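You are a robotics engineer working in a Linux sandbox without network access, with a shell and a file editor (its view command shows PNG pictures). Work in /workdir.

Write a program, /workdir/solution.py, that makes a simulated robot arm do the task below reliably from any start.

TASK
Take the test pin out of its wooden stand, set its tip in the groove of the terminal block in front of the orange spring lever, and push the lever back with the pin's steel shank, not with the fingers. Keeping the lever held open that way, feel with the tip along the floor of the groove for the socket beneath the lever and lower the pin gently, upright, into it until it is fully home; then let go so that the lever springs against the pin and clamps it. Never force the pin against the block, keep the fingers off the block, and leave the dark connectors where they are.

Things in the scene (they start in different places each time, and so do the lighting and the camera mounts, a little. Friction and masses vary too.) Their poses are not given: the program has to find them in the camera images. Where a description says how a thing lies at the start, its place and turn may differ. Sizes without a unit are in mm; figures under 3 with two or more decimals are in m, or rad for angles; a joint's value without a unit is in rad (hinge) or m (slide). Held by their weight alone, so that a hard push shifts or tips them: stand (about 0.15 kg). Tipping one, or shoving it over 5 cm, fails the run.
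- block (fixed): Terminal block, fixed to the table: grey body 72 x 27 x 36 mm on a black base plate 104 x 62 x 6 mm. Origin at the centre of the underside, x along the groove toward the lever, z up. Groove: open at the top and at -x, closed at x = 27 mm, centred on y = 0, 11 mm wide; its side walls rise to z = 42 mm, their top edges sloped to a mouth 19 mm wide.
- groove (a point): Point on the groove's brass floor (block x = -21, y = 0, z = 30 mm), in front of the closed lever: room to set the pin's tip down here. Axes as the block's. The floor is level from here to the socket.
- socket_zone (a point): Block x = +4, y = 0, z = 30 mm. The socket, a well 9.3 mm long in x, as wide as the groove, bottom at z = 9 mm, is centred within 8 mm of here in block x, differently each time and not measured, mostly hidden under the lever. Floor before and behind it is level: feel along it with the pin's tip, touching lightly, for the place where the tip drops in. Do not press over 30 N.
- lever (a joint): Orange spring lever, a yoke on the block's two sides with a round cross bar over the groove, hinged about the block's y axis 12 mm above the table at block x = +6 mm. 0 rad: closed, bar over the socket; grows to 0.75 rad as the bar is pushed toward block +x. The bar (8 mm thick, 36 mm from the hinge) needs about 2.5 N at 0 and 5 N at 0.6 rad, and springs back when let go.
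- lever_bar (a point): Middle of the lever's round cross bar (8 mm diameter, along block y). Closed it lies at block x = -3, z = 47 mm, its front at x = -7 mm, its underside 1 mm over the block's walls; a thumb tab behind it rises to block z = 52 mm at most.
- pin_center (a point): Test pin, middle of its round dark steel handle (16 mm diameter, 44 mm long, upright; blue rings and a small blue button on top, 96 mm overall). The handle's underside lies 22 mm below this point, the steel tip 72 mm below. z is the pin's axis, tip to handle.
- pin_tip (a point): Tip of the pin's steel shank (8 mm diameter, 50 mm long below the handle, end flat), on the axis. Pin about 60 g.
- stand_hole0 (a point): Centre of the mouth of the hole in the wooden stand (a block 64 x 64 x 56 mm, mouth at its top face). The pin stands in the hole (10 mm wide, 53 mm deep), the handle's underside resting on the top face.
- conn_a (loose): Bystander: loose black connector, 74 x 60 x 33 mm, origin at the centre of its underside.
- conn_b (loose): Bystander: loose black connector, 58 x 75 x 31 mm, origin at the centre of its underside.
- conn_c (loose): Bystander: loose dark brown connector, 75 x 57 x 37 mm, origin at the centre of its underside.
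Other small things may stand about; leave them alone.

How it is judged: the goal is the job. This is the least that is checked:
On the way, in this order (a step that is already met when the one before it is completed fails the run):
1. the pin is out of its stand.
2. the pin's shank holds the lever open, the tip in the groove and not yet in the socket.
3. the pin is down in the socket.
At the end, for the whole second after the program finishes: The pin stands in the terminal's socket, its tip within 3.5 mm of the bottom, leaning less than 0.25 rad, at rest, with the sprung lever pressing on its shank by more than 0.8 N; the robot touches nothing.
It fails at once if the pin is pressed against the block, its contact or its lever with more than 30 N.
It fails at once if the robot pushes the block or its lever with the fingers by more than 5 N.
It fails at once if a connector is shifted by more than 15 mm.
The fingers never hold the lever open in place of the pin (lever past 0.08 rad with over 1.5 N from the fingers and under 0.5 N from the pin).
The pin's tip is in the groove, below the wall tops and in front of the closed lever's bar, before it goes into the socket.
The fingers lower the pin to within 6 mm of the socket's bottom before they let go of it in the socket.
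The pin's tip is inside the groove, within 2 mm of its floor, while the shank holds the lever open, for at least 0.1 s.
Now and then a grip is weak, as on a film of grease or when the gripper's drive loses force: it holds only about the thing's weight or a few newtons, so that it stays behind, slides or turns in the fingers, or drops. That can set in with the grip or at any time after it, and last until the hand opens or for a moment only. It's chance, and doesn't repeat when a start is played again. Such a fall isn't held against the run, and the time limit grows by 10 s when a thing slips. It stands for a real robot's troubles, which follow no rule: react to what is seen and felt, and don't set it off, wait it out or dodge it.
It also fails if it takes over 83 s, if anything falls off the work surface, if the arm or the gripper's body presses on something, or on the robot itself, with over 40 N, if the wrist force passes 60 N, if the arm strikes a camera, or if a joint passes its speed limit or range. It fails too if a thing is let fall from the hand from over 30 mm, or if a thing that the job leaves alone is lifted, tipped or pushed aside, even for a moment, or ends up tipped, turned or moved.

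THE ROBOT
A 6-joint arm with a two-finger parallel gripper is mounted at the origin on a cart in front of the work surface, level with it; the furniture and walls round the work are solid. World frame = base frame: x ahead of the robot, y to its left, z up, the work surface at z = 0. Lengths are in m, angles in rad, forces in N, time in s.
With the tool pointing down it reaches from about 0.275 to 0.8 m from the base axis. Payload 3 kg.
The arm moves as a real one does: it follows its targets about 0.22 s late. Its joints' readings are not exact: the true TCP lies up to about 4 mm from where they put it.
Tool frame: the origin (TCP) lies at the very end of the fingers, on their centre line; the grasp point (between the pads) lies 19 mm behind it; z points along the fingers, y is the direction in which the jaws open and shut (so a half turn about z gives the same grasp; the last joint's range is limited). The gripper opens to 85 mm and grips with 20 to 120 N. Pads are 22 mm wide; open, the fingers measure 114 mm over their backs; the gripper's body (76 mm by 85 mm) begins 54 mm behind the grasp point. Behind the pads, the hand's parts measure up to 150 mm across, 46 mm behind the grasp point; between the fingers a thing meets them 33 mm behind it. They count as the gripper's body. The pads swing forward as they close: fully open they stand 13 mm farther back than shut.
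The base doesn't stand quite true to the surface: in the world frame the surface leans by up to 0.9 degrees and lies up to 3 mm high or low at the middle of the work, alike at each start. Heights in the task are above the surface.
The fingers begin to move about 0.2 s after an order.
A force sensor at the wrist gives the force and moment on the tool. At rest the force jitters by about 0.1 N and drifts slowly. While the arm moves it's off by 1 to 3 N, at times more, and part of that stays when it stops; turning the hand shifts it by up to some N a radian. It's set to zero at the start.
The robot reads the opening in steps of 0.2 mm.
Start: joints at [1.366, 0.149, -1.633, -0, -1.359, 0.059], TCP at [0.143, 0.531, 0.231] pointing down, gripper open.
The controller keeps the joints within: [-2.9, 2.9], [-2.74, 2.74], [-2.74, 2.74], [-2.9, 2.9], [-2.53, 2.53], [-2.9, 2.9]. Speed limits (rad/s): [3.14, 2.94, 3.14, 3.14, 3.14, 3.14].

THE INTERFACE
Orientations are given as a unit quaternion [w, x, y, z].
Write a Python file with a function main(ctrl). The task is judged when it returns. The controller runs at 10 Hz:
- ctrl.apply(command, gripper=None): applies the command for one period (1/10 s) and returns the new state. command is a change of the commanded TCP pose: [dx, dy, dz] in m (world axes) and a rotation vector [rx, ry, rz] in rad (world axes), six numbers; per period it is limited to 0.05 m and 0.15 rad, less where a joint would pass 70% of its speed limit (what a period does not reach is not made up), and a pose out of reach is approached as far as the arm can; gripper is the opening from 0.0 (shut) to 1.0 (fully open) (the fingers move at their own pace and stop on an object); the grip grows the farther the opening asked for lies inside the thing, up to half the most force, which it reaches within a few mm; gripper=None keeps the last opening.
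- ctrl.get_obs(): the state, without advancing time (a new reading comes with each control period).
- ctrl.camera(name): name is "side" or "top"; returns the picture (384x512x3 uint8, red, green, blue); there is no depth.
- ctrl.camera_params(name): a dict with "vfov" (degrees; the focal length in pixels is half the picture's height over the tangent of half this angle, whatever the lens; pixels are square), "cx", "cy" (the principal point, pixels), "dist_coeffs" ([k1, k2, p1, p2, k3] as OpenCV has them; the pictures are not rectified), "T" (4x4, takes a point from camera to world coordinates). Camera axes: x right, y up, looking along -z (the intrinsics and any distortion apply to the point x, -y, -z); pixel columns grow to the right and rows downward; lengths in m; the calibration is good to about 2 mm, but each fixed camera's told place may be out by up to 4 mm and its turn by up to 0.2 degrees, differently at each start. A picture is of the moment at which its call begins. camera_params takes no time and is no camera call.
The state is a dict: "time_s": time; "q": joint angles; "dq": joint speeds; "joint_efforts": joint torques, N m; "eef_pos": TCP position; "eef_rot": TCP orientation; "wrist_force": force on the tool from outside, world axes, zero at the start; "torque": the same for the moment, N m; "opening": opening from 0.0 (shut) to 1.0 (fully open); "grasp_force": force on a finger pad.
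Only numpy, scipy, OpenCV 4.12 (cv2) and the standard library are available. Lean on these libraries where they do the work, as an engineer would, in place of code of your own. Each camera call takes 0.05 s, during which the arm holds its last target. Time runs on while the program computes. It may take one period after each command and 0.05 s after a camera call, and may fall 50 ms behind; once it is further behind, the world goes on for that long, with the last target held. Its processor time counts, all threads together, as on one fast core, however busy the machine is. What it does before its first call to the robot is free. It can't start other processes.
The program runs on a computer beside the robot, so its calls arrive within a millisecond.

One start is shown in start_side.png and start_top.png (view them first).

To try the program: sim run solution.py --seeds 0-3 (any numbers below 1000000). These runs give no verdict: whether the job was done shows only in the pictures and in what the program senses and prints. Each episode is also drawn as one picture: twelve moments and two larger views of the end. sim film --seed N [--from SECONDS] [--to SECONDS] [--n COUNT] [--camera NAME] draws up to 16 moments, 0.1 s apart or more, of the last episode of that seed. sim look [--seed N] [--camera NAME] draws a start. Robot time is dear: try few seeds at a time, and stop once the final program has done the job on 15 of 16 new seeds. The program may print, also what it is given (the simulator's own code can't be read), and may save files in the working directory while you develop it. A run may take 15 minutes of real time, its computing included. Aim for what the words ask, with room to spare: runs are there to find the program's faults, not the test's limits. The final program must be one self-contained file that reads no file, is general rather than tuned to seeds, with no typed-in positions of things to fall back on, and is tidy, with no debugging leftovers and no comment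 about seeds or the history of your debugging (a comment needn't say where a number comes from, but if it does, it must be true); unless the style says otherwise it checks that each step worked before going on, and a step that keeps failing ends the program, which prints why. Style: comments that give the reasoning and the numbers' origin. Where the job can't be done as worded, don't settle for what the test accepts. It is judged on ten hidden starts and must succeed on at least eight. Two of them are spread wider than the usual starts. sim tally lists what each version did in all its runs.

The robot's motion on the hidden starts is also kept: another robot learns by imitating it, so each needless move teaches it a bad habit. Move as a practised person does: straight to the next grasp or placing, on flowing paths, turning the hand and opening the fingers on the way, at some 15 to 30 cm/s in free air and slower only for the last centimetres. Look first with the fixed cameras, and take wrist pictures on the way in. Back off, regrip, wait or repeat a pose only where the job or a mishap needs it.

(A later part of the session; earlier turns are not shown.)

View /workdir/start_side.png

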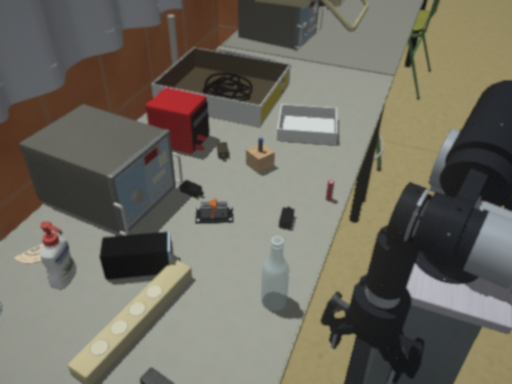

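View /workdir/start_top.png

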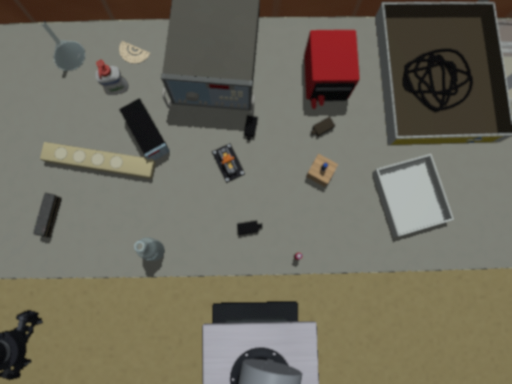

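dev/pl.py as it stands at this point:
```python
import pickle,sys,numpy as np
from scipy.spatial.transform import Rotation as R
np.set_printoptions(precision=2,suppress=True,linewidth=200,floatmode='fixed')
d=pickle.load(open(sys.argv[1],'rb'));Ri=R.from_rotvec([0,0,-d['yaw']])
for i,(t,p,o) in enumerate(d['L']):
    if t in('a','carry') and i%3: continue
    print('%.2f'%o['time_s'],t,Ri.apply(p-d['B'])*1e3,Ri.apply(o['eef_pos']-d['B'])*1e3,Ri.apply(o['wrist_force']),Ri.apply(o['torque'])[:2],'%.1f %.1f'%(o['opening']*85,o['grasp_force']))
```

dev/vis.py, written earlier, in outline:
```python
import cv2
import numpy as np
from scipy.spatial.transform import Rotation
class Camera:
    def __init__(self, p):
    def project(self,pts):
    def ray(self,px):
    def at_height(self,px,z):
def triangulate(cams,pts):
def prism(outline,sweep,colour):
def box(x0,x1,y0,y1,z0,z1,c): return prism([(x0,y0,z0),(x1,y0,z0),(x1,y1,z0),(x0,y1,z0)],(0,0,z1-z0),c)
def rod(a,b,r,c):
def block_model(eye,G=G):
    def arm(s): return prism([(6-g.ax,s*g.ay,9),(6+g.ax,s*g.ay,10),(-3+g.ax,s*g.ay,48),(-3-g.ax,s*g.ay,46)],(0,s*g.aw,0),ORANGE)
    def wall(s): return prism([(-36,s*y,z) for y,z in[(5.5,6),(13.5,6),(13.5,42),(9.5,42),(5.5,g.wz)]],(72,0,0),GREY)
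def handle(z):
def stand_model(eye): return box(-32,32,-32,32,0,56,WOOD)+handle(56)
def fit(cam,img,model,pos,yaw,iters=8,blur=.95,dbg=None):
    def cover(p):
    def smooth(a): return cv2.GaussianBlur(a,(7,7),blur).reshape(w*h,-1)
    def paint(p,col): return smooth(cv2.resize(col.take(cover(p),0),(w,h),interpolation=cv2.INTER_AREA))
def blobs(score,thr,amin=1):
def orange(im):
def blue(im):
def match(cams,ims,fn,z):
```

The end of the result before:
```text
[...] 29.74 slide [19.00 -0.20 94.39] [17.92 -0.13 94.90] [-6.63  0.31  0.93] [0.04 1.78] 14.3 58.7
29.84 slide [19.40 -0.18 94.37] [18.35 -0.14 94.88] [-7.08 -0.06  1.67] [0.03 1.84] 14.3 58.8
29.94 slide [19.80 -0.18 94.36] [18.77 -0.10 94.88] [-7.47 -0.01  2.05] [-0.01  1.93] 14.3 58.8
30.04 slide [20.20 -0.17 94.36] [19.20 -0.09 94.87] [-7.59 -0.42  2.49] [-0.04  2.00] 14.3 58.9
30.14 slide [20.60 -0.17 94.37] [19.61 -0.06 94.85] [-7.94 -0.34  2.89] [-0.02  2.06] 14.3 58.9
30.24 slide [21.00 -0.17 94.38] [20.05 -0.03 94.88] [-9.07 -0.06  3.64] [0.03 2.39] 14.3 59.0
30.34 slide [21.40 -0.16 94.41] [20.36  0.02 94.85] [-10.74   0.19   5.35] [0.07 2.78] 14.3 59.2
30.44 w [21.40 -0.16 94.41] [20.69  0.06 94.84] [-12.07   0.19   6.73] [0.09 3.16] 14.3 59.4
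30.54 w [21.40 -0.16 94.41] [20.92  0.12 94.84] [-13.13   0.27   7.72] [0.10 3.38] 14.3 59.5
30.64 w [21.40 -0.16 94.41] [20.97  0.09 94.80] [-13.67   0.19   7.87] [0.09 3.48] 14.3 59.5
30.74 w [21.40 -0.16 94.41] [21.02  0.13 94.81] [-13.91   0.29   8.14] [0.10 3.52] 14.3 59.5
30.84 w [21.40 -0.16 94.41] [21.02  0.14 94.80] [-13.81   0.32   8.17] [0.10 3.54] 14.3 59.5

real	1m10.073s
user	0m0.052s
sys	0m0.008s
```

```bash
cd /workdir/dev; python3 pl.py data/e1_631.pkl | awk '$2=="close"||$2=="lift"||($2=="probe"&&NR>125)||(($2=="w"||$2=="slide")&&NR>130&&NR<175)'; python3 - <<'E'
from vis import *
import pickle
rows=[]
for f in('465','631'):
    d=pickle.load(open('data/e1_%s.pkl'%f,'rb'))
    for k,n in enumerate(('top','side')):
        c=Camera(d['P'][n]);r=[]
        for t,o,ims in d['snaps']:
            if t=='floor':continue
            u=c.project(o['eef_pos'])[0];x,y=u.astype(int)
            im=cv2.resize(ims[k][y-32:y+32,x-32:x+32],None,fx=5,fy=5,interpolation=cv2.INTER_CUBIC)
            cv2.circle(im,tuple(((u-[x-32,y-32]+.5)*5).astype(int).tolist()),2,(0,255,0),-1);r.append(im)
        rows.append(np.hstack(r))
cv2.imwrite('z.png',np.vstack(rows)[...,::-1])
E
```

View /workdir/dev/z.png

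```text
6.90 close [ -94.49 -244.38   68.00] [ -94.33 -244.36   68.69] [-0.14  0.21  0.07] [ 0.00 -0.00] 46.6 0.0
7.00 close [ -94.49 -244.38   68.00] [ -94.26 -244.14   68.59] [-0.12  0.19  0.09] [-0.00 -0.00] 46.6 0.0
7.10 close [ -94.49 -244.38   68.00] [ -94.17 -243.97   68.53] [-0.15 -0.01  0.06] [-0.00 -0.00] 46.6 0.0
7.20 close [ -94.49 -244.38   68.00] [ -94.19 -243.97   68.52] [-0.22  0.00  0.09] [-0.01  0.00] 42.5 0.0
7.30 close [ -94.49 -244.38   68.00] [ -94.19 -243.96   68.50] [-0.22  0.03 -0.01] [ 0.01 -0.01] 38.3 0.0
7.40 close [ -94.49 -244.38   68.00] [ -94.20 -243.99   68.51] [-0.10 -0.01  0.09] [-0.00  0.02] 33.9 0.0
7.50 close [ -94.49 -244.38   68.00] [ -94.18 -243.97   68.51] [-0.20  0.13  0.22] [-0.01  0.01] 29.8 0.0
7.60 close [ -94.49 -244.38   68.00] [ -94.16 -243.95   68.50] [-0.15  0.10  0.15] [0.01 0.00] 25.4 0.0
7.70 close [ -94.49 -244.38   68.00] [ -94.17 -243.97   68.52] [-0.10  0.06  0.12] [0.02 0.00] 21.2 0.1
7.80 close [ -94.49 -244.38   68.00] [ -94.18 -243.98   68.53] [-0.10  0.26  0.48] [ 0.03 -0.01] 17.1 0.1
7.90 close [ -94.49 -244.38   68.00] [ -94.16 -244.03   68.62] [-1.02  0.53  6.72] [0.07 0.15] 14.3 58.4
8.00 close [ -94.49 -244.38   68.00] [ -94.12 -244.01   68.62] [-0.98  0.56  6.81] [0.07 0.14] 14.3 58.4
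8.10 close [ -94.49 -244.38   68.00] [ -94.15 -243.96   68.52] [0.13 0.17 3.18] [ 0.01 -0.07] 14.3 58.7
8.20 close [ -94.49 -244.38   68.00] [ -94.19 -243.94   68.51] [ 0.03  0.36 -0.37] [ 0.05 -0.01] 15.2 18.5
8.90 lift [ -94.49 -244.38   69.52] [ -94.19 -243.95   68.49] [-0.14  0.33 -0.34] [0.06 0.01] 15.5 15.9
9.00 lift [ -94.49 -244.38   73.70] [ -94.19 -243.94   68.49] [-0.19  0.25 -0.38] [ 0.06 -0.01] 15.5 15.9
9.10 lift [ -94.49 -244.38   80.03] [ -94.19 -243.93   68.48] [-0.25  0.39 -0.46] [0.06 0.00] 15.5 15.9
9.20 lift [ -94.49 -244.38   87.96] [ -95.84 -242.90   68.75] [ 0.58  0.05 -0.64] [-0.02 -0.08] 15.5 15.8
9.30 lift [ -94.49 -244.38   96.96] [ -97.91 -241.59   73.27] [ 0.26  0.45 -1.39] [-0.03 -0.02] 15.5 15.7
9.40 lift [ -94.49 -244.38  106.50] [ -96.78 -242.30   83.59] [-0.68  0.71 -1.60] [-0.01  0.04] 15.5 15.7
9.50 lift [ -94.49 -244.38  116.04] [ -95.18 -243.30   95.23] [-0.62  0.57 -1.26] [0.08 0.04] 15.5 15.5
9.60 lift [ -94.49 -244.38  125.04] [ -94.55 -243.70  105.73] [-0.47  1.29 -0.25] [0.09 0.04] 15.5 15.4
9.70 lift [ -94.49 -244.38  132.97] [ -94.33 -243.85  115.38] [-0.10  0.11 -0.23] [0.08 0.04] 15.5 15.4
9.80 lift [ -94.49 -244.38  139.30] [ -94.14 -243.97  124.30] [-0.47 -0.40  0.70] [-0.01  0.01] 15.5 15.4
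9.90 lift [ -94.49 -244.38  143.48] [ -94.02 -244.05  132.13] [-0.55  0.05 -0.71] [-0.00  0.01] 15.5 15.4
10.00 lift [ -94.49 -244.38  145.00] [ -94.01 -244.04  138.23] [ 0.24  0.22 -0.68] [0.00 0.01] 15.5 15.4
17.90 probe [-21.00   0.00  92.50] [-20.83   0.13  94.08] [ 0.02  0.38 -0.50] [-0.00  0.01] 15.5 15.5
18.00 probe [-21.00   0.00  92.00] [-20.84   0.13  93.58] [-0.29  0.35 -0.36] [ 0.00 -0.00] 15.5 15.5
18.10 probe [-21.00   0.00  91.50] [-20.84   0.12  93.09] [-0.08  0.17 -0.48] [-0.00  0.01] 15.5 15.5
18.20 probe [-21.00   0.00  91.00] [-20.85   0.12  92.56] [-0.15  0.04 -0.29] [0.00 0.01] 15.5 15.5
18.30 probe [-21.00   0.00  90.50] [-20.84   0.12  92.09] [-0.13  0.11 -0.47] [-0.00 -0.00] 15.5 15.5
18.40 probe [-21.00   0.00  90.00] [-20.75   0.10  91.73] [-0.27  0.20  1.59] [0.08 0.01] 15.5 15.7
18.50 probe [-21.00   0.00  89.50] [-20.54   0.06  91.46] [-0.60  0.64  1.89] [0.12 0.00] 15.5 15.9
18.60 probe [-21.00   0.00  89.00] [-20.35   0.03  91.12] [-0.55  0.72  1.65] [0.13 0.01] 15.5 16.0
18.70 probe [-21.00   0.00  88.50] [-20.76   0.10  90.18] [-0.29 -0.05  1.83] [ 0.01 -0.00] 15.5 16.4
18.80 probe [-21.00   0.00  88.00] [-20.97   0.13  89.46] [-0.26 -0.09  1.64] [-0.03  0.01] 15.5 16.8
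18.90 probe [-21.00   0.00  87.50] [-20.90   0.12  89.04] [-0.35 -0.11  1.95] [0.01 0.01] 15.5 17.0
19.00 probe [-21.00   0.00  87.00] [-20.86   0.11  88.56] [-0.35  0.15  1.66] [0.03 0.01] 15.5 17.3
19.10 probe [-21.00   0.00  86.50] [-20.84   0.12  88.08] [-0.29  0.22  1.70] [0.04 0.00] 15.5 17.5
19.20 probe [-21.00   0.00  86.00] [-20.83   0.14  87.59] [-0.52  0.16  1.84] [0.05 0.01] 15.5 17.7
19.30 probe [-21.00   0.00  85.50] [-20.85   0.13  87.06] [-0.33  0.10  1.54] [0.05 0.00] 15.5 17.7
19.40 probe [-21.00   0.00  85.00] [-20.85   0.12  86.57] [-0.10 -0.17  1.44] [0.02 0.01] 15.5 16.0
19.50 probe [-21.00   0.00  84.50] [-20.84   0.13  86.06] [-0.30  0.18  1.69] [0.04 0.00] 15.5 15.9
19.60 probe [-21.00   0.00  84.00] [-20.84   0.12  85.57] [-0.41  0.09  1.70] [0.03 0.01] 15.5 15.9
19.70 probe [-21.00   0.00  83.50] [-20.84   0.13  85.09] [-0.70  0.11  1.74] [0.04 0.02] 15.5 15.9
19.80 probe [-21.00   0.00  83.00] [-20.83   0.12  84.58] [-0.32 -0.12  1.58] [0.04 0.01] 15.5 15.9
19.90 probe [-21.00   0.00  82.50] [-20.84   0.12  84.08] [-0.47  0.31  1.37] [0.04 0.00] 15.5 15.9
20.00 probe [-21.00   0.00  82.00] [-20.82   0.11  83.59] [-0.42  0.33  1.50] [0.06 0.01] 15.5 15.9
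20.10 probe [-21.00   0.00  81.50] [-20.83   0.13  83.09] [-0.49  0.46  1.20] [0.06 0.02] 15.5 15.9
20.20 probe [-21.00   0.00  81.00] [-20.82   0.11  82.59] [-0.30  0.62  1.78] [0.05 0.01] 15.5 15.9
20.30 probe [-21.00   0.00  80.50] [-20.83   0.13  82.08] [-0.48  0.38  1.25] [0.07 0.02] 15.5 15.9
20.40 probe [-21.00   0.00  80.00] [-20.82   0.12  81.60] [-0.49  0.39  1.30] [0.07 0.01] 15.5 15.9
20.50 probe [-21.00   0.00  79.50] [-20.84   0.12  81.08] [-0.22  0.40  1.38] [0.07 0.00] 15.5 15.9
20.60 probe [-21.00   0.00  79.00] [-20.76   0.11  80.75] [-1.08  0.56  8.34] [0.11 0.13] 14.5 58.7
20.70 w [-21.00   0.00  79.00] [-20.69   0.10  80.75] [-1.36  0.67  8.14] [0.18 0.27] 14.5 58.7
20.80 w [-21.00   0.00  79.00] [-20.63   0.09  80.75] [-1.92  0.75  8.16] [0.23 0.35] 14.5 58.8
20.90 w [-21.00   0.00  79.00] [-20.63   0.10  80.73] [-2.14  0.72  8.24] [0.24 0.40] 14.5 58.8
21.00 w [-21.00   0.00  79.00] [-20.60   0.11  80.74] [-2.20  0.94  8.35] [0.25 0.41] 14.5 58.8
21.10 w [-21.00   0.00  79.00] [-20.60   0.06  80.75] [-2.23  0.94  8.35] [0.25 0.43] 14.5 58.8
21.30 slide [-20.60   0.01  79.11] [-20.60   0.08  80.74] [-2.27  0.97  8.35] [0.25 0.44] 14.5 58.8
21.40 slide [-20.20   0.03  79.23] [-20.60   0.07  80.74] [-2.14  1.02  8.30] [0.25 0.43] 14.5 58.8
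21.50 slide [-19.80   0.04  79.34] [-20.62   0.06  80.55] [-2.48  1.14 19.99] [0.29 0.44] 14.5 59.9
21.60 slide [-19.40   0.06  79.64] [-20.61   0.06  80.50] [-2.49  1.09 22.61] [0.27 0.43] 14.5 60.2
21.70 slide [-19.00   0.08  79.94] [-20.60   0.07  80.45] [-2.40  1.08 26.71] [0.29 0.42] 14.5 60.5
21.80 slide [-18.60   0.10  80.24] [-20.59   0.04  80.39] [-2.65  1.24 29.18] [0.29 0.48] 14.5 60.8
21.90 slide [-18.20   0.12  80.54] [-20.25   0.01  80.43] [-4.84  2.16 27.74] [0.51 1.00] 14.5 60.9
22.00 slide [-17.80   0.15  80.84] [-19.92  -0.06  80.42] [-6.92  2.70 27.65] [0.66 1.51] 14.5 60.9
22.10 slide [-17.40   0.20  81.14] [-19.36  -0.19  80.50] [-4.66  0.20 24.05] [0.02 1.05] 14.5 60.5
22.20 slide [-17.00   0.20  81.44] [-18.94  -0.25  80.51] [-4.32  0.25 23.26] [0.07 0.96] 14.5 60.5
22.30 slide [-16.60   0.20  81.74] [-18.50  -0.33  80.53] [-5.41  0.98 22.20] [0.23 1.22] 14.5 60.5
22.40 slide [-16.20   0.22  82.04] [-18.50  -0.31  80.57] [-5.19  0.98 20.17] [0.18 1.14] 14.5 60.4
22.50 slide [-15.80   0.23  82.34] [-18.13  -0.37  80.60] [-4.68  0.73 18.07] [0.16 0.97] 14.5 60.2
22.60 slide [-15.40   0.24  82.64] [-17.52  -0.09  80.65] [-3.52 -0.76 15.90] [-0.30  0.78] 14.5 59.8
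22.70 slide [-15.00   0.22  82.90] [-17.23   0.07  80.64] [-3.59 -1.70 14.29] [-0.45  0.72] 14.5 59.5
22.80 slide [-14.60   0.18  83.14] [-17.02   0.18  80.69] [-3.32 -0.69 12.76] [-0.23  0.63] 14.5 59.5
```

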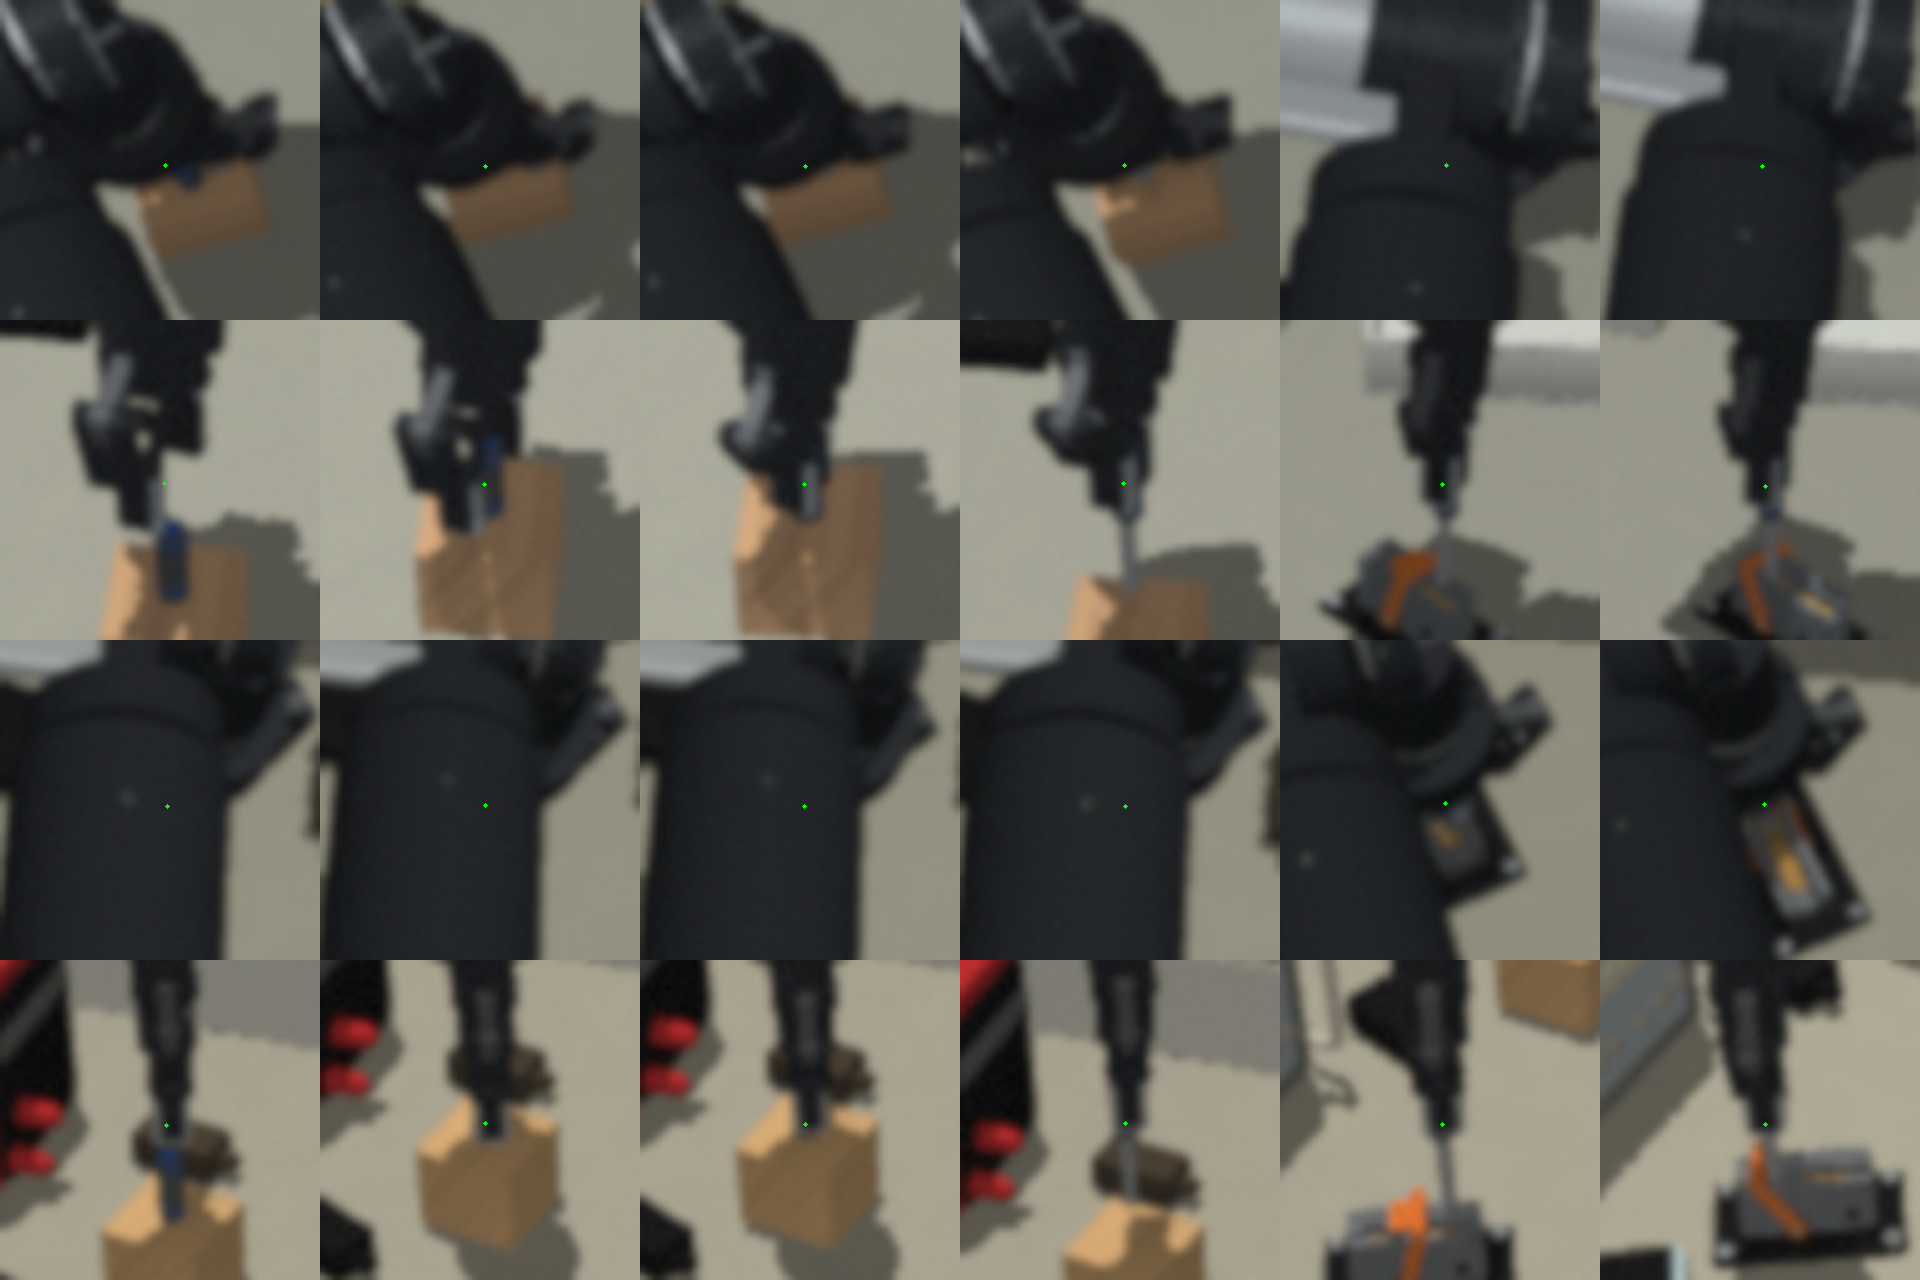

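```bash
cd /workdir/dev; python3 - <<'E'
import pickle,numpy as np
np.set_printoptions(precision=2,suppress=True,linewidth=200,floatmode='fixed')
for f,rs in(('465',((10,10.9),(11.7,12.3),(13.5,14.3),(18.8,22.6))),('631',((20.4,22.1),))):
    d=pickle.load(open('data/e1_%s.pkl'%f,'rb'));L=d['L']
    for a,b in rs:
        for i,(t,p,o) in enumerate(L):
            if a<o['time_s']<b: print('%.2f'%o['time_s'],t,(o['q']-L[i-1][2]['q'])*1e3,o['joint_efforts'][:5],'%.1f'%o['wrist_force'][2])
        print()
E
cat > e2.py <<'E'
import numpy as np
def main(ctrl):
    np.set_printoptions(precision=2,suppress=True,linewidth=200,floatmode='fixed')
    o=ctrl.get_obs();p0=o['eef_pos'];c=np.zeros(3)
    for v,n in [((0,0,-.5),10),((0,0,0),5),((0,.4,0),14),((0,0,-.5),10),((0,0,0),10),((0,0,4),6),((0,0,-4),6),((0,0,0),6)]:
        for i in range(n):
            q=o['q'];o=ctrl.apply(np.r_[np.array(v)*1e-3,0,0,0]);c+=v
            print(c,(o['eef_pos']-p0)*1e3,(o['q']-q)*1e3)
E
cd ..; sim run dev/e2.py --seeds 0
```

```text
10.14 lift [ 0.03  0.01 -0.00  0.00 -0.02  0.00] [-11.77  -6.17   6.78   3.12   2.09] 9.1
10.24 lift [-0.00  0.00  0.00 -0.04  0.02  0.02] [-11.84 -15.82   8.64   3.21   0.93] 9.1
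10.34 lift [-0.01  0.02 -0.02  0.06  0.01 -0.02] [-11.76 -37.89  13.15   3.14  -2.14] 9.0
10.44 lift [-0.01 -0.75 -0.12 -0.03 -4.46 -0.00] [-11.79 -61.24  21.39   3.18  -3.52] -1.5
10.54 lift [ -0.01  -7.40   0.27   0.03 -15.94   0.00] [-11.83 -62.13  34.70   3.43  -2.55] -1.4
10.64 lift [ -0.02 -13.30   6.22   0.00 -17.13  -0.01] [-11.81 -55.23  31.85   3.69  -2.58] -1.0
10.74 lift [  0.05 -14.20   9.32  -0.00 -18.06   0.04] [-11.80 -51.75  30.09   3.96  -2.44] -0.4
10.84 lift [ -0.02 -12.90   8.43   1.39 -18.72  -0.02] [-11.86 -51.11  30.64   2.72  -2.40] -1.8

11.74 w [-0.01 -0.18  0.20  0.00 -0.35  0.01] [-11.85 -48.75  30.97   0.76  -2.25] -1.0
11.94 carry [ 0.01 -0.29  0.18 -0.01 -0.18 -0.00] [-14.35 -50.55  29.28   0.39  -2.22] -1.1
12.04 carry [-1.85 -1.53 -0.01  0.03 -0.02 -0.00] [-14.73 -55.08  18.30   0.15  -1.91] -1.5
12.14 carry [-6.74 -5.69 -1.37 -0.02  0.06 -7.43] [-16.71 -57.73   0.33  -0.04  -1.19] -0.8
12.24 carry [-13.44 -11.60 -13.90   0.01  -0.01 -14.38] [-18.06 -58.09   3.47  -0.24   0.27] -0.9

13.54 carry [-39.12   0.04   0.00  -0.03   0.01 -38.44] [-12.29 -30.62  12.19  -0.23   2.21] -1.2
13.64 carry [-29.98  -0.02  -0.01  -0.00  -0.03 -29.45] [ -9.75 -17.53  17.40  -0.27   2.65] -1.3
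13.74 carry [-19.15  -0.00  -0.02   0.03   1.86 -19.17] [-8.84  0.98 22.41 -0.32  2.28] -0.6
13.84 carry [ -9.31   1.18   0.05  -0.02   2.96 -10.10] [-9.88 11.52 22.67 -0.38  2.60] -0.2
13.94 carry [-3.50  5.99 -0.01  0.02  7.01 -4.63] [-10.97   8.82  15.26  -0.41   2.70] -0.6
14.04 carry [-1.20  8.74 -0.34 -0.03 11.73 -2.00] [-11.54   6.96   3.66  -0.44   2.62] -0.2
14.14 carry [-0.49  9.55 -6.06 -0.00 14.26 -0.82] [-11.66   4.95   6.60  -0.49   2.45] -0.9
14.24 carry [-0.27  8.99 -8.02  0.03 13.65 -0.34] [-11.68   1.58   9.02  -0.55   2.25] -1.2

18.84 probe [-0.01  0.76 -0.39  0.04  1.09 -0.04] [-11.66   2.38   7.17  -2.46   2.25] -0.9
18.94 probe [ 0.04  0.70 -0.39 -0.03  1.09  0.00] [-11.59   2.33   7.12  -2.47   2.34] -0.7
19.04 probe [-0.03  0.66 -0.27 -0.00  1.05 -0.01] [-11.63   3.21   6.53  -2.52   2.33] 4.2
19.14 probe [ 0.02  0.23  0.05 -0.01  0.51  0.03] [-11.60   6.35   5.47  -2.54   2.72] 9.3
19.24 w [ 0.00  0.25  0.05 -0.03  0.53 -0.05] [-11.61   7.89   4.68  -2.58   2.96] 14.4
19.34 w [-0.02  0.07  0.07 -0.02  0.33  0.02] [-11.63   8.91   4.37  -2.56   3.16] 16.6
19.44 w [ 0.03  0.01 -0.05  0.04  0.14 -0.02] [-11.66   9.31   4.20  -2.54   3.27] 17.5
19.54 w [-0.01  0.06  0.01  0.02  0.07  0.03] [-11.61   9.43   4.11  -2.59   3.26] 18.0
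19.64 w [ 0.01 -0.01  0.01 -0.01  0.02 -0.04] [-11.60   9.51   4.08  -2.55   3.25] 18.2
19.84 slide [-0.02  0.03  0.01 -0.02  0.02  0.05] [-11.78   9.83   4.56  -2.55   3.26] 18.4
19.94 slide [ 0.02  0.09  0.01  0.02 -0.01 -0.01] [-12.25  10.59   6.32  -2.55   3.02] 20.6
20.04 slide [-0.01  0.12  0.02  0.00  0.04 -0.03] [-12.89  11.99   8.89  -2.51   2.70] 23.9
20.14 slide [ 0.01  0.18  0.09 -0.06 -0.04  0.02] [-13.53  13.47  11.63  -2.56   2.33] 27.5
20.24 slide [ 0.00  0.17  0.02 -0.03  0.01 -0.03] [-14.19  14.99  14.63  -2.51   1.96] 31.3
20.34 slide [-0.04  0.22  0.07 -0.01  0.01 -0.43] [-14.82  16.50  16.57  -2.54   1.56] 33.7
20.44 slide [ 0.04  0.66  0.83  0.04 -0.05 -0.21] [-15.19  14.53  17.33  -2.50   1.15] 30.6
20.54 slide [-0.81  0.75  0.88  0.12 -0.08  0.02] [-12.91  13.89  18.34  -2.56   0.79] 29.9
20.64 slide [-0.30  0.73  0.74  0.02 -0.07 -0.66] [-13.55  13.37  19.49  -2.54   0.36] 28.8
20.74 slide [-0.16  0.71  0.77  0.02 -0.08 -0.07] [-13.88  12.71  20.70  -2.51  -0.05] 27.7
20.84 slide [-0.35  0.71  0.89 -0.08  0.10  0.06] [-12.70  11.83  21.24  -2.52  -0.49] 24.6
20.94 slide [-0.37  0.86  0.94  0.07 -0.55 -0.66] [-13.15  10.86  22.30  -2.58  -0.28] 23.1
21.04 slide [-0.12  0.79  0.89 -0.00 -1.07  0.02] [-13.38   9.97  23.19  -2.55  -0.26] 21.1
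21.14 slide [-0.40  0.80  0.99 -0.01 -0.00 -0.04] [-12.74   8.99  24.03  -2.54  -0.77] 18.7
21.24 slide [-0.42  0.81  0.89 -0.06  0.03 -0.66] [-12.49   8.10  24.85  -2.58  -1.11] 15.9
21.34 slide [-0.27  0.81  0.94  0.06 -0.62  0.05] [-12.45   7.18  25.57  -2.50  -0.87] 13.8
21.44 slide [-0.27  0.80  0.95 -0.03 -0.64 -0.64] [-12.25   6.24  26.30  -2.54  -1.20] 10.9
21.54 slide [-0.32  0.83  0.94 -0.02  0.05 -0.06] [-11.99   5.52  26.95  -2.48  -1.52] 9.0
21.64 slide [-0.30  0.87  0.95  0.01  0.00 -0.01] [-11.92   4.86  27.49  -2.58  -1.81] 6.9
21.74 slide [-0.31  0.87  1.02  0.03  0.02 -0.65] [-11.92   4.29  27.87  -2.52  -2.04] 5.3
21.84 slide [-0.31  0.90  1.01 -0.02 -0.03 -0.00] [-11.89   4.04  29.24  -2.53  -2.42] 4.2
21.94 slide [-0.31  1.29  2.45  0.01 -2.63 -0.72] [-11.73   1.60  30.96  -2.58  -2.18] -0.5
22.04 slide [-0.30  1.14  4.01 -0.01 -2.18  0.00] [-11.75   1.64  29.45  -2.60  -2.22] -0.5
22.14 slide [-0.33  0.94  3.19 -0.02 -1.26 -0.68] [-11.74   1.98  29.33  -2.67  -2.24] -0.9
22.24 slide [-0.25  0.97  2.06  0.05 -0.80  0.01] [-11.80   1.97  29.64  -2.66  -2.24] -0.8
22.34 slide [-0.25  1.03  1.55 -0.02 -0.53 -0.69] [-11.68   1.75  29.83  -2.79  -2.21] -1.0
22.44 slide [-0.28  1.09  1.34  0.01 -0.26  0.00] [-11.64   1.70  29.91  -2.79  -2.18] -0.9
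22.54 slide [-0.26  1.05  1.21 -0.04 -0.12 -0.64] [-11.66   1.68  29.93  -2.87  -2.19] -0.9

20.50 probe [-0.01  0.58 -0.33  0.02  0.86  0.02] [ 11.71 -10.01   6.83   2.00   2.35] 1.4
20.60 probe [ 0.03  0.44 -0.12 -0.04  0.72 -0.03] [11.72 -7.79  6.26  2.15  2.47] 8.3
20.70 w [-0.03 -0.02 -0.03  0.03  0.26  0.00] [11.77 -5.54  5.62  2.12  2.72] 8.1
20.80 w [ 0.01 -0.00  0.00  0.00  0.18 -0.00] [11.75 -4.69  5.35  2.09  2.86] 8.2
20.90 w [ 0.01  0.03 -0.01  0.02  0.05  0.06] [11.78 -4.28  5.15  2.12  2.96] 8.2
21.00 w [ 0.04  0.01  0.02 -0.04  0.06 -0.03] [11.80 -4.16  5.15  2.12  2.93] 8.4
21.10 w [-0.07 -0.02 -0.00 -0.00  0.01 -0.03] [11.73 -4.07  5.11  2.12  3.08] 8.3
21.30 slide [ 0.04  0.00 -0.01 -0.00  0.01  0.02] [11.79 -3.37  5.64  2.14  3.01] 8.4
21.40 slide [-0.03 -0.00 -0.01  0.02  0.02  0.01] [12.01 -1.25  7.54  2.13  2.83] 8.3
21.50 slide [ 0.01  0.40  0.12 -0.09 -0.02  0.01] [12.30 -0.92 10.23  2.09  2.59] 20.0
21.60 slide [-0.01  0.11  0.06  0.03  0.02 -0.01] [12.64  1.61 13.27  2.10  2.30] 22.6
21.70 slide [ 0.03  0.13  0.07 -0.01 -0.01 -0.04] [13.00  3.74 16.58  2.07  1.89] 26.7
21.80 slide [-0.03  0.18  0.10 -0.02  0.01  0.03] [13.28  5.68 18.94  2.02  1.44] 29.2
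21.90 slide [ 0.04  0.62  0.95  0.01 -0.16  0.02] [13.65  3.72 19.49  2.07  0.93] 27.7
22.00 slide [-0.03  0.73  0.98 -0.01 -0.12 -0.02] [14.01  3.43 20.64  2.11  0.45] 27.7

seed 0: ran (8.0 s)
  peaks (forces smoothed over 0.04 s; joint_speed as a share of its limit): {'wrist_N': 0.44, 'joint_speed': 0.04}
  printed:
    [ 0.00  0.00 -0.50] [-0.01 -0.01 -0.02] [ 0.01  0.00 -0.04 -0.00  0.02  0.05]
    [ 0.00  0.00 -1.00] [-0.02 -0.02 -0.03] [ 0.00  0.02  0.01  0.04 -0.03 -0.03]
    [ 0.00  0.00 -1.50] [-0.01 -0.00 -0.02] [-0.00 -0.01  0.01 -0.03  0.03  0.03]
    [ 0.00  0.00 -2.00] [0.01 0.00 0.00] [-0.01 -0.02  0.03 -0.01 -0.01 -0.02]
    [ 0.00  0.00 -2.50] [-0.01  0.00 -0.01] [ 0.03 -0.00 -0.02  0.01  0.01 -0.00]
    [ 0.00  0.00 -3.00] [ 0.17  0.82 -0.02] [-0.03  0.01 -0.02  0.03  2.67  0.01]
    [ 0.00  0.00 -3.50] [ 0.26  1.26 -0.03] [ 0.01  0.00 -0.01 -0.02  1.40  0.00]
    [ 0.00  0.00 -4.00] [ 0.33  1.65 -0.02] [ 0.03  0.03  0.04 -0.03  1.19  0.01]
    [ 0.00  0.00 -4.50] [ 0.25  1.33 -0.83] [ 0.01 -0.04 -1.70  0.02  1.24 -0.00]
    [ 0.00  0.00 -5.00] [ 0.16  0.75 -1.91] [-0.06  0.04 -2.14 -0.01  1.02 -0.02]
    [ 0.00  0.00 -5.00] [ 0.10  0.56 -2.52] [ 0.04 -0.03 -1.26  0.02  1.06  0.02]
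    [ 0.00  0.00 -5.00] [ 0.08  0.51 -2.86] [ 0.02  0.06 -0.62 -0.03  0.68  0.02]
    [ 0.00  0.00 -5.00] [ 0.07  0.39 -3.72] [-0.03  1.27 -0.33  0.02  0.30 -0.02]
    [ 0.00  0.00 -5.00] [ 0.06  0.29 -4.29] [-0.02  0.83 -0.22 -0.02  0.14 -0.00]
    [ 0.00  0.00 -5.00] [ 0.04  0.26 -4.42] [ 0.01  0.14 -0.10  0.05  0.04 -0.02]
    [ 0.00  0.40 -5.00] [ 0.04  0.26 -4.45] [-0.00  0.05 -0.01 -0.02  0.02  0.04]
    [ 0.00  0.80 -5.00] [ 0.05  0.28 -4.42] [ 0.02 -0.01  0.03 -0.04  0.03 -0.03]
    [ 0.00  1.20 -5.00] [ 0.03  0.24 -4.77] [-0.01  0.62 -0.01  0.04 -0.02 -0.00]
    [ 0.00  1.60 -5.00] [ 0.02  0.13 -5.65] [-0.00  1.57 -0.05 -0.03 -0.01  0.04]
    [ 0.00  2.00 -5.00] [ 0.01  0.08 -6.25] [-0.02  1.12  0.03  0.02  0.01 -0.05]
    [ 0.00  2.40 -5.00] [ 0.01  0.03 -6.72] [ 0.03  0.86 -0.00 -0.06  0.01  0.01]
    [ 0.00  2.80 -5.00] [ 0.00  0.09 -7.09] [-0.01  0.93  0.29  0.08 -0.03  0.00]
    [ 0.00  3.20 -5.00] [ 0.27  1.31 -6.13] [-0.01  0.94  3.02 -0.02 -0.01  0.02]
    [ 0.00  3.60 -5.00] [ 0.48  2.44 -5.28] [ 0.04  0.94  2.78 -0.00  0.04  0.14]
    [ 0.00  4.00 -5.00] [ 0.65  3.18 -4.88] [-0.02  0.97  1.89 -0.02  0.01  0.55]
    [ 0.00  4.40 -5.00] [ 0.77  3.71 -4.76] [-0.01  1.03  1.41 -0.00 -0.01  0.03]
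    [ 0.00  4.80 -5.00] [ 0.88  4.23 -4.64] [-0.00  1.01  1.37  0.00  0.01  0.60]
    [ 0.00  5.20 -5.00] [ 0.97  4.70 -4.58] [-0.00  1.00  1.26  0.02  0.00  0.04]
    [ 0.00  5.60 -5.00] [ 1.08  5.15 -4.54] [-0.02  1.00  1.21 -0.01 -0.01  0.01]
    [ 0.00  5.60 -5.50] [ 0.73  5.70 -4.53] [0.81 1.00 1.15 0.01 0.02 0.65]
    [ 0.00  5.60 -6.00] [ 0.25  6.01 -4.66] [ 0.95  0.71  0.53  0.02 -0.03 -0.01]
    [ 0.00  5.60 -6.50] [ 0.04  6.03 -4.95] [ 0.39  0.51 -0.02 -0.02  0.01 -0.01]
    [ 0.00  5.60 -7.00] [-0.01  6.03 -5.14] [ 0.07  0.36  0.03  0.01 -0.00  0.00]
    [ 0.00  5.60 -7.50] [-0.02  6.01 -5.31] [ 0.01  0.30 -0.01  0.02 -0.00  0.01]
    [ 0.00  5.60 -8.00] [-0.02  5.99 -5.48] [-0.01  0.30 -0.02 -0.02  0.01  0.02]
    [ 0.00  5.60 -8.50] [-0.02  5.96 -5.66] [-0.01  0.33 -0.00  0.01 -0.01 -0.03]
    [ 0.00  5.60 -9.00] [ 0.11  6.62 -5.83] [ 0.02  0.31  0.02 -0.03  2.13 -0.02]
    [ 0.00  5.60 -9.50] [ 0.24  7.20 -6.01] [-0.02  0.30 -0.02  0.01  1.96  0.04]
    [  0.00   5.60 -10.00] [ 0.29  7.44 -6.32] [ 0.00  0.28 -0.32 -0.01  1.27 -0.03]
    [  0.00   5.60 -10.00] [ 0.13  6.75 -7.73] [ 0.02  0.31 -2.51  0.02  1.23 -0.01]
    [  0.00   5.60 -10.00] [ 0.04  6.24 -8.70] [-0.02  0.23 -1.73 -0.01  0.77  0.01]
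    [  0.00   5.60 -10.00] [ 0.01  6.08 -9.06] [-0.00  0.07 -0.64 -0.00  0.37 -0.02]
    [  0.00   5.60 -10.00] [ 0.00  6.01 -9.22] [ 0.00  0.00 -0.32 -0.02  0.21  0.04]
    [  0.00   5.60 -10.00] [-0.02  5.95 -9.32] [ 0.00  0.01 -0.20  0.03  0.06 -0.01]
    [  0.00   5.60 -10.00] [-0.01  5.93 -9.36] [-0.01 -0.00 -0.08 -0.01  0.06 -0.01]
    [  0.00   5.60 -10.00] [-0.05  5.90 -9.41] [ 0.04 -0.00 -0.11  0.02  0.05 -0.00]
    [  0.00   5.60 -10.00] [-0.04  5.88 -9.45] [-0.02  0.02 -0.05 -0.02  0.00  0.00]
    [  0.00   5.60 -10.00] [-0.04  5.88 -9.45] [ 0.00 -0.02 -0.02  0.02  0.02 -0.01]
    [  0.00   5.60 -10.00] [-0.02  5.87 -9.45] [-0.02  0.00 -0.00 -0.03 -0.02 -0.03]
    [ 0.00  5.60 -6.00] [-0.02  5.86 -9.47] [-0.02  0.00 -0.03  0.03  0.01  0.03]
    [ 0.00  5.60 -2.00] [-0.04  5.87 -9.45] [ 0.03 -0.01  0.03  0.00 -0.01 -0.01]
    [0.00 5.60 2.00] [-0.18  5.17 -9.45] [ 0.01  0.00  0.01 -0.01 -2.26  0.00]
    [0.00 5.60 6.00] [-0.50  3.72 -7.34] [  0.03  -0.01   4.25   0.01 -10.45  -0.00]
    [ 0.00  5.60 10.00] [-0.28  4.69 -2.98] [-0.05 -0.35  8.47  0.03 -8.34  0.02]
    [ 0.00  5.60 14.00] [-0.16  5.33  2.68] [ 0.02 -3.55  7.48 -0.00 -8.47 -0.02]
    [ 0.00  5.60 10.00] [-0.06  5.67  8.20] [-0.02 -4.30  6.36 -0.05 -7.91 -0.00]
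    [0.00 5.60 6.00] [-0.01  5.99 10.57] [ 0.00 -2.26  2.24  0.02 -2.20  0.02]
    [0.00 5.60 2.00] [-0.03  6.00 10.61] [ 0.04 -0.07  0.01  0.02  0.01  0.00]
    [ 0.00  5.60 -2.00] [ 0.15  6.76 10.45] [-0.03 -0.03 -0.35 -0.02  2.89 -0.04]
    [ 0.00  5.60 -6.00] [0.31 7.54 7.45] [ 0.01  0.04 -6.03 -0.00 10.38  0.01]
    [  0.00   5.60 -10.00] [0.13 6.75 3.35] [ 0.03  0.00 -8.29  0.00  8.33  0.02]
    [  0.00   5.60 -10.00] [ 0.07  6.43 -1.38] [-0.02  2.62 -6.64  0.02  8.24 -0.02]
    [  0.00   5.60 -10.00] [ 0.01  6.06 -5.64] [-0.01  3.88 -4.29  0.00  5.26  0.01]
    [  0.00   5.60 -10.00] [-0.02  5.92 -7.77] [-0.01  2.25 -1.79 -0.02  2.37 -0.00]
    [  0.00   5.60 -10.00] [-0.01  5.97 -8.59] [-0.01  0.94 -0.62  0.01  1.17  0.00]
    [  0.00   5.60 -10.00] [-0.01  5.95 -8.95] [ 0.01  0.35 -0.34 -0.00  0.48 -0.02]
    [  0.00   5.60 -10.00] [-0.03  5.93 -9.17] [ 0.03  0.20 -0.22 -0.02  0.26  0.03]
seed 0 drawn, picture: /workdir/pics/film_32_0.png
1 run
```

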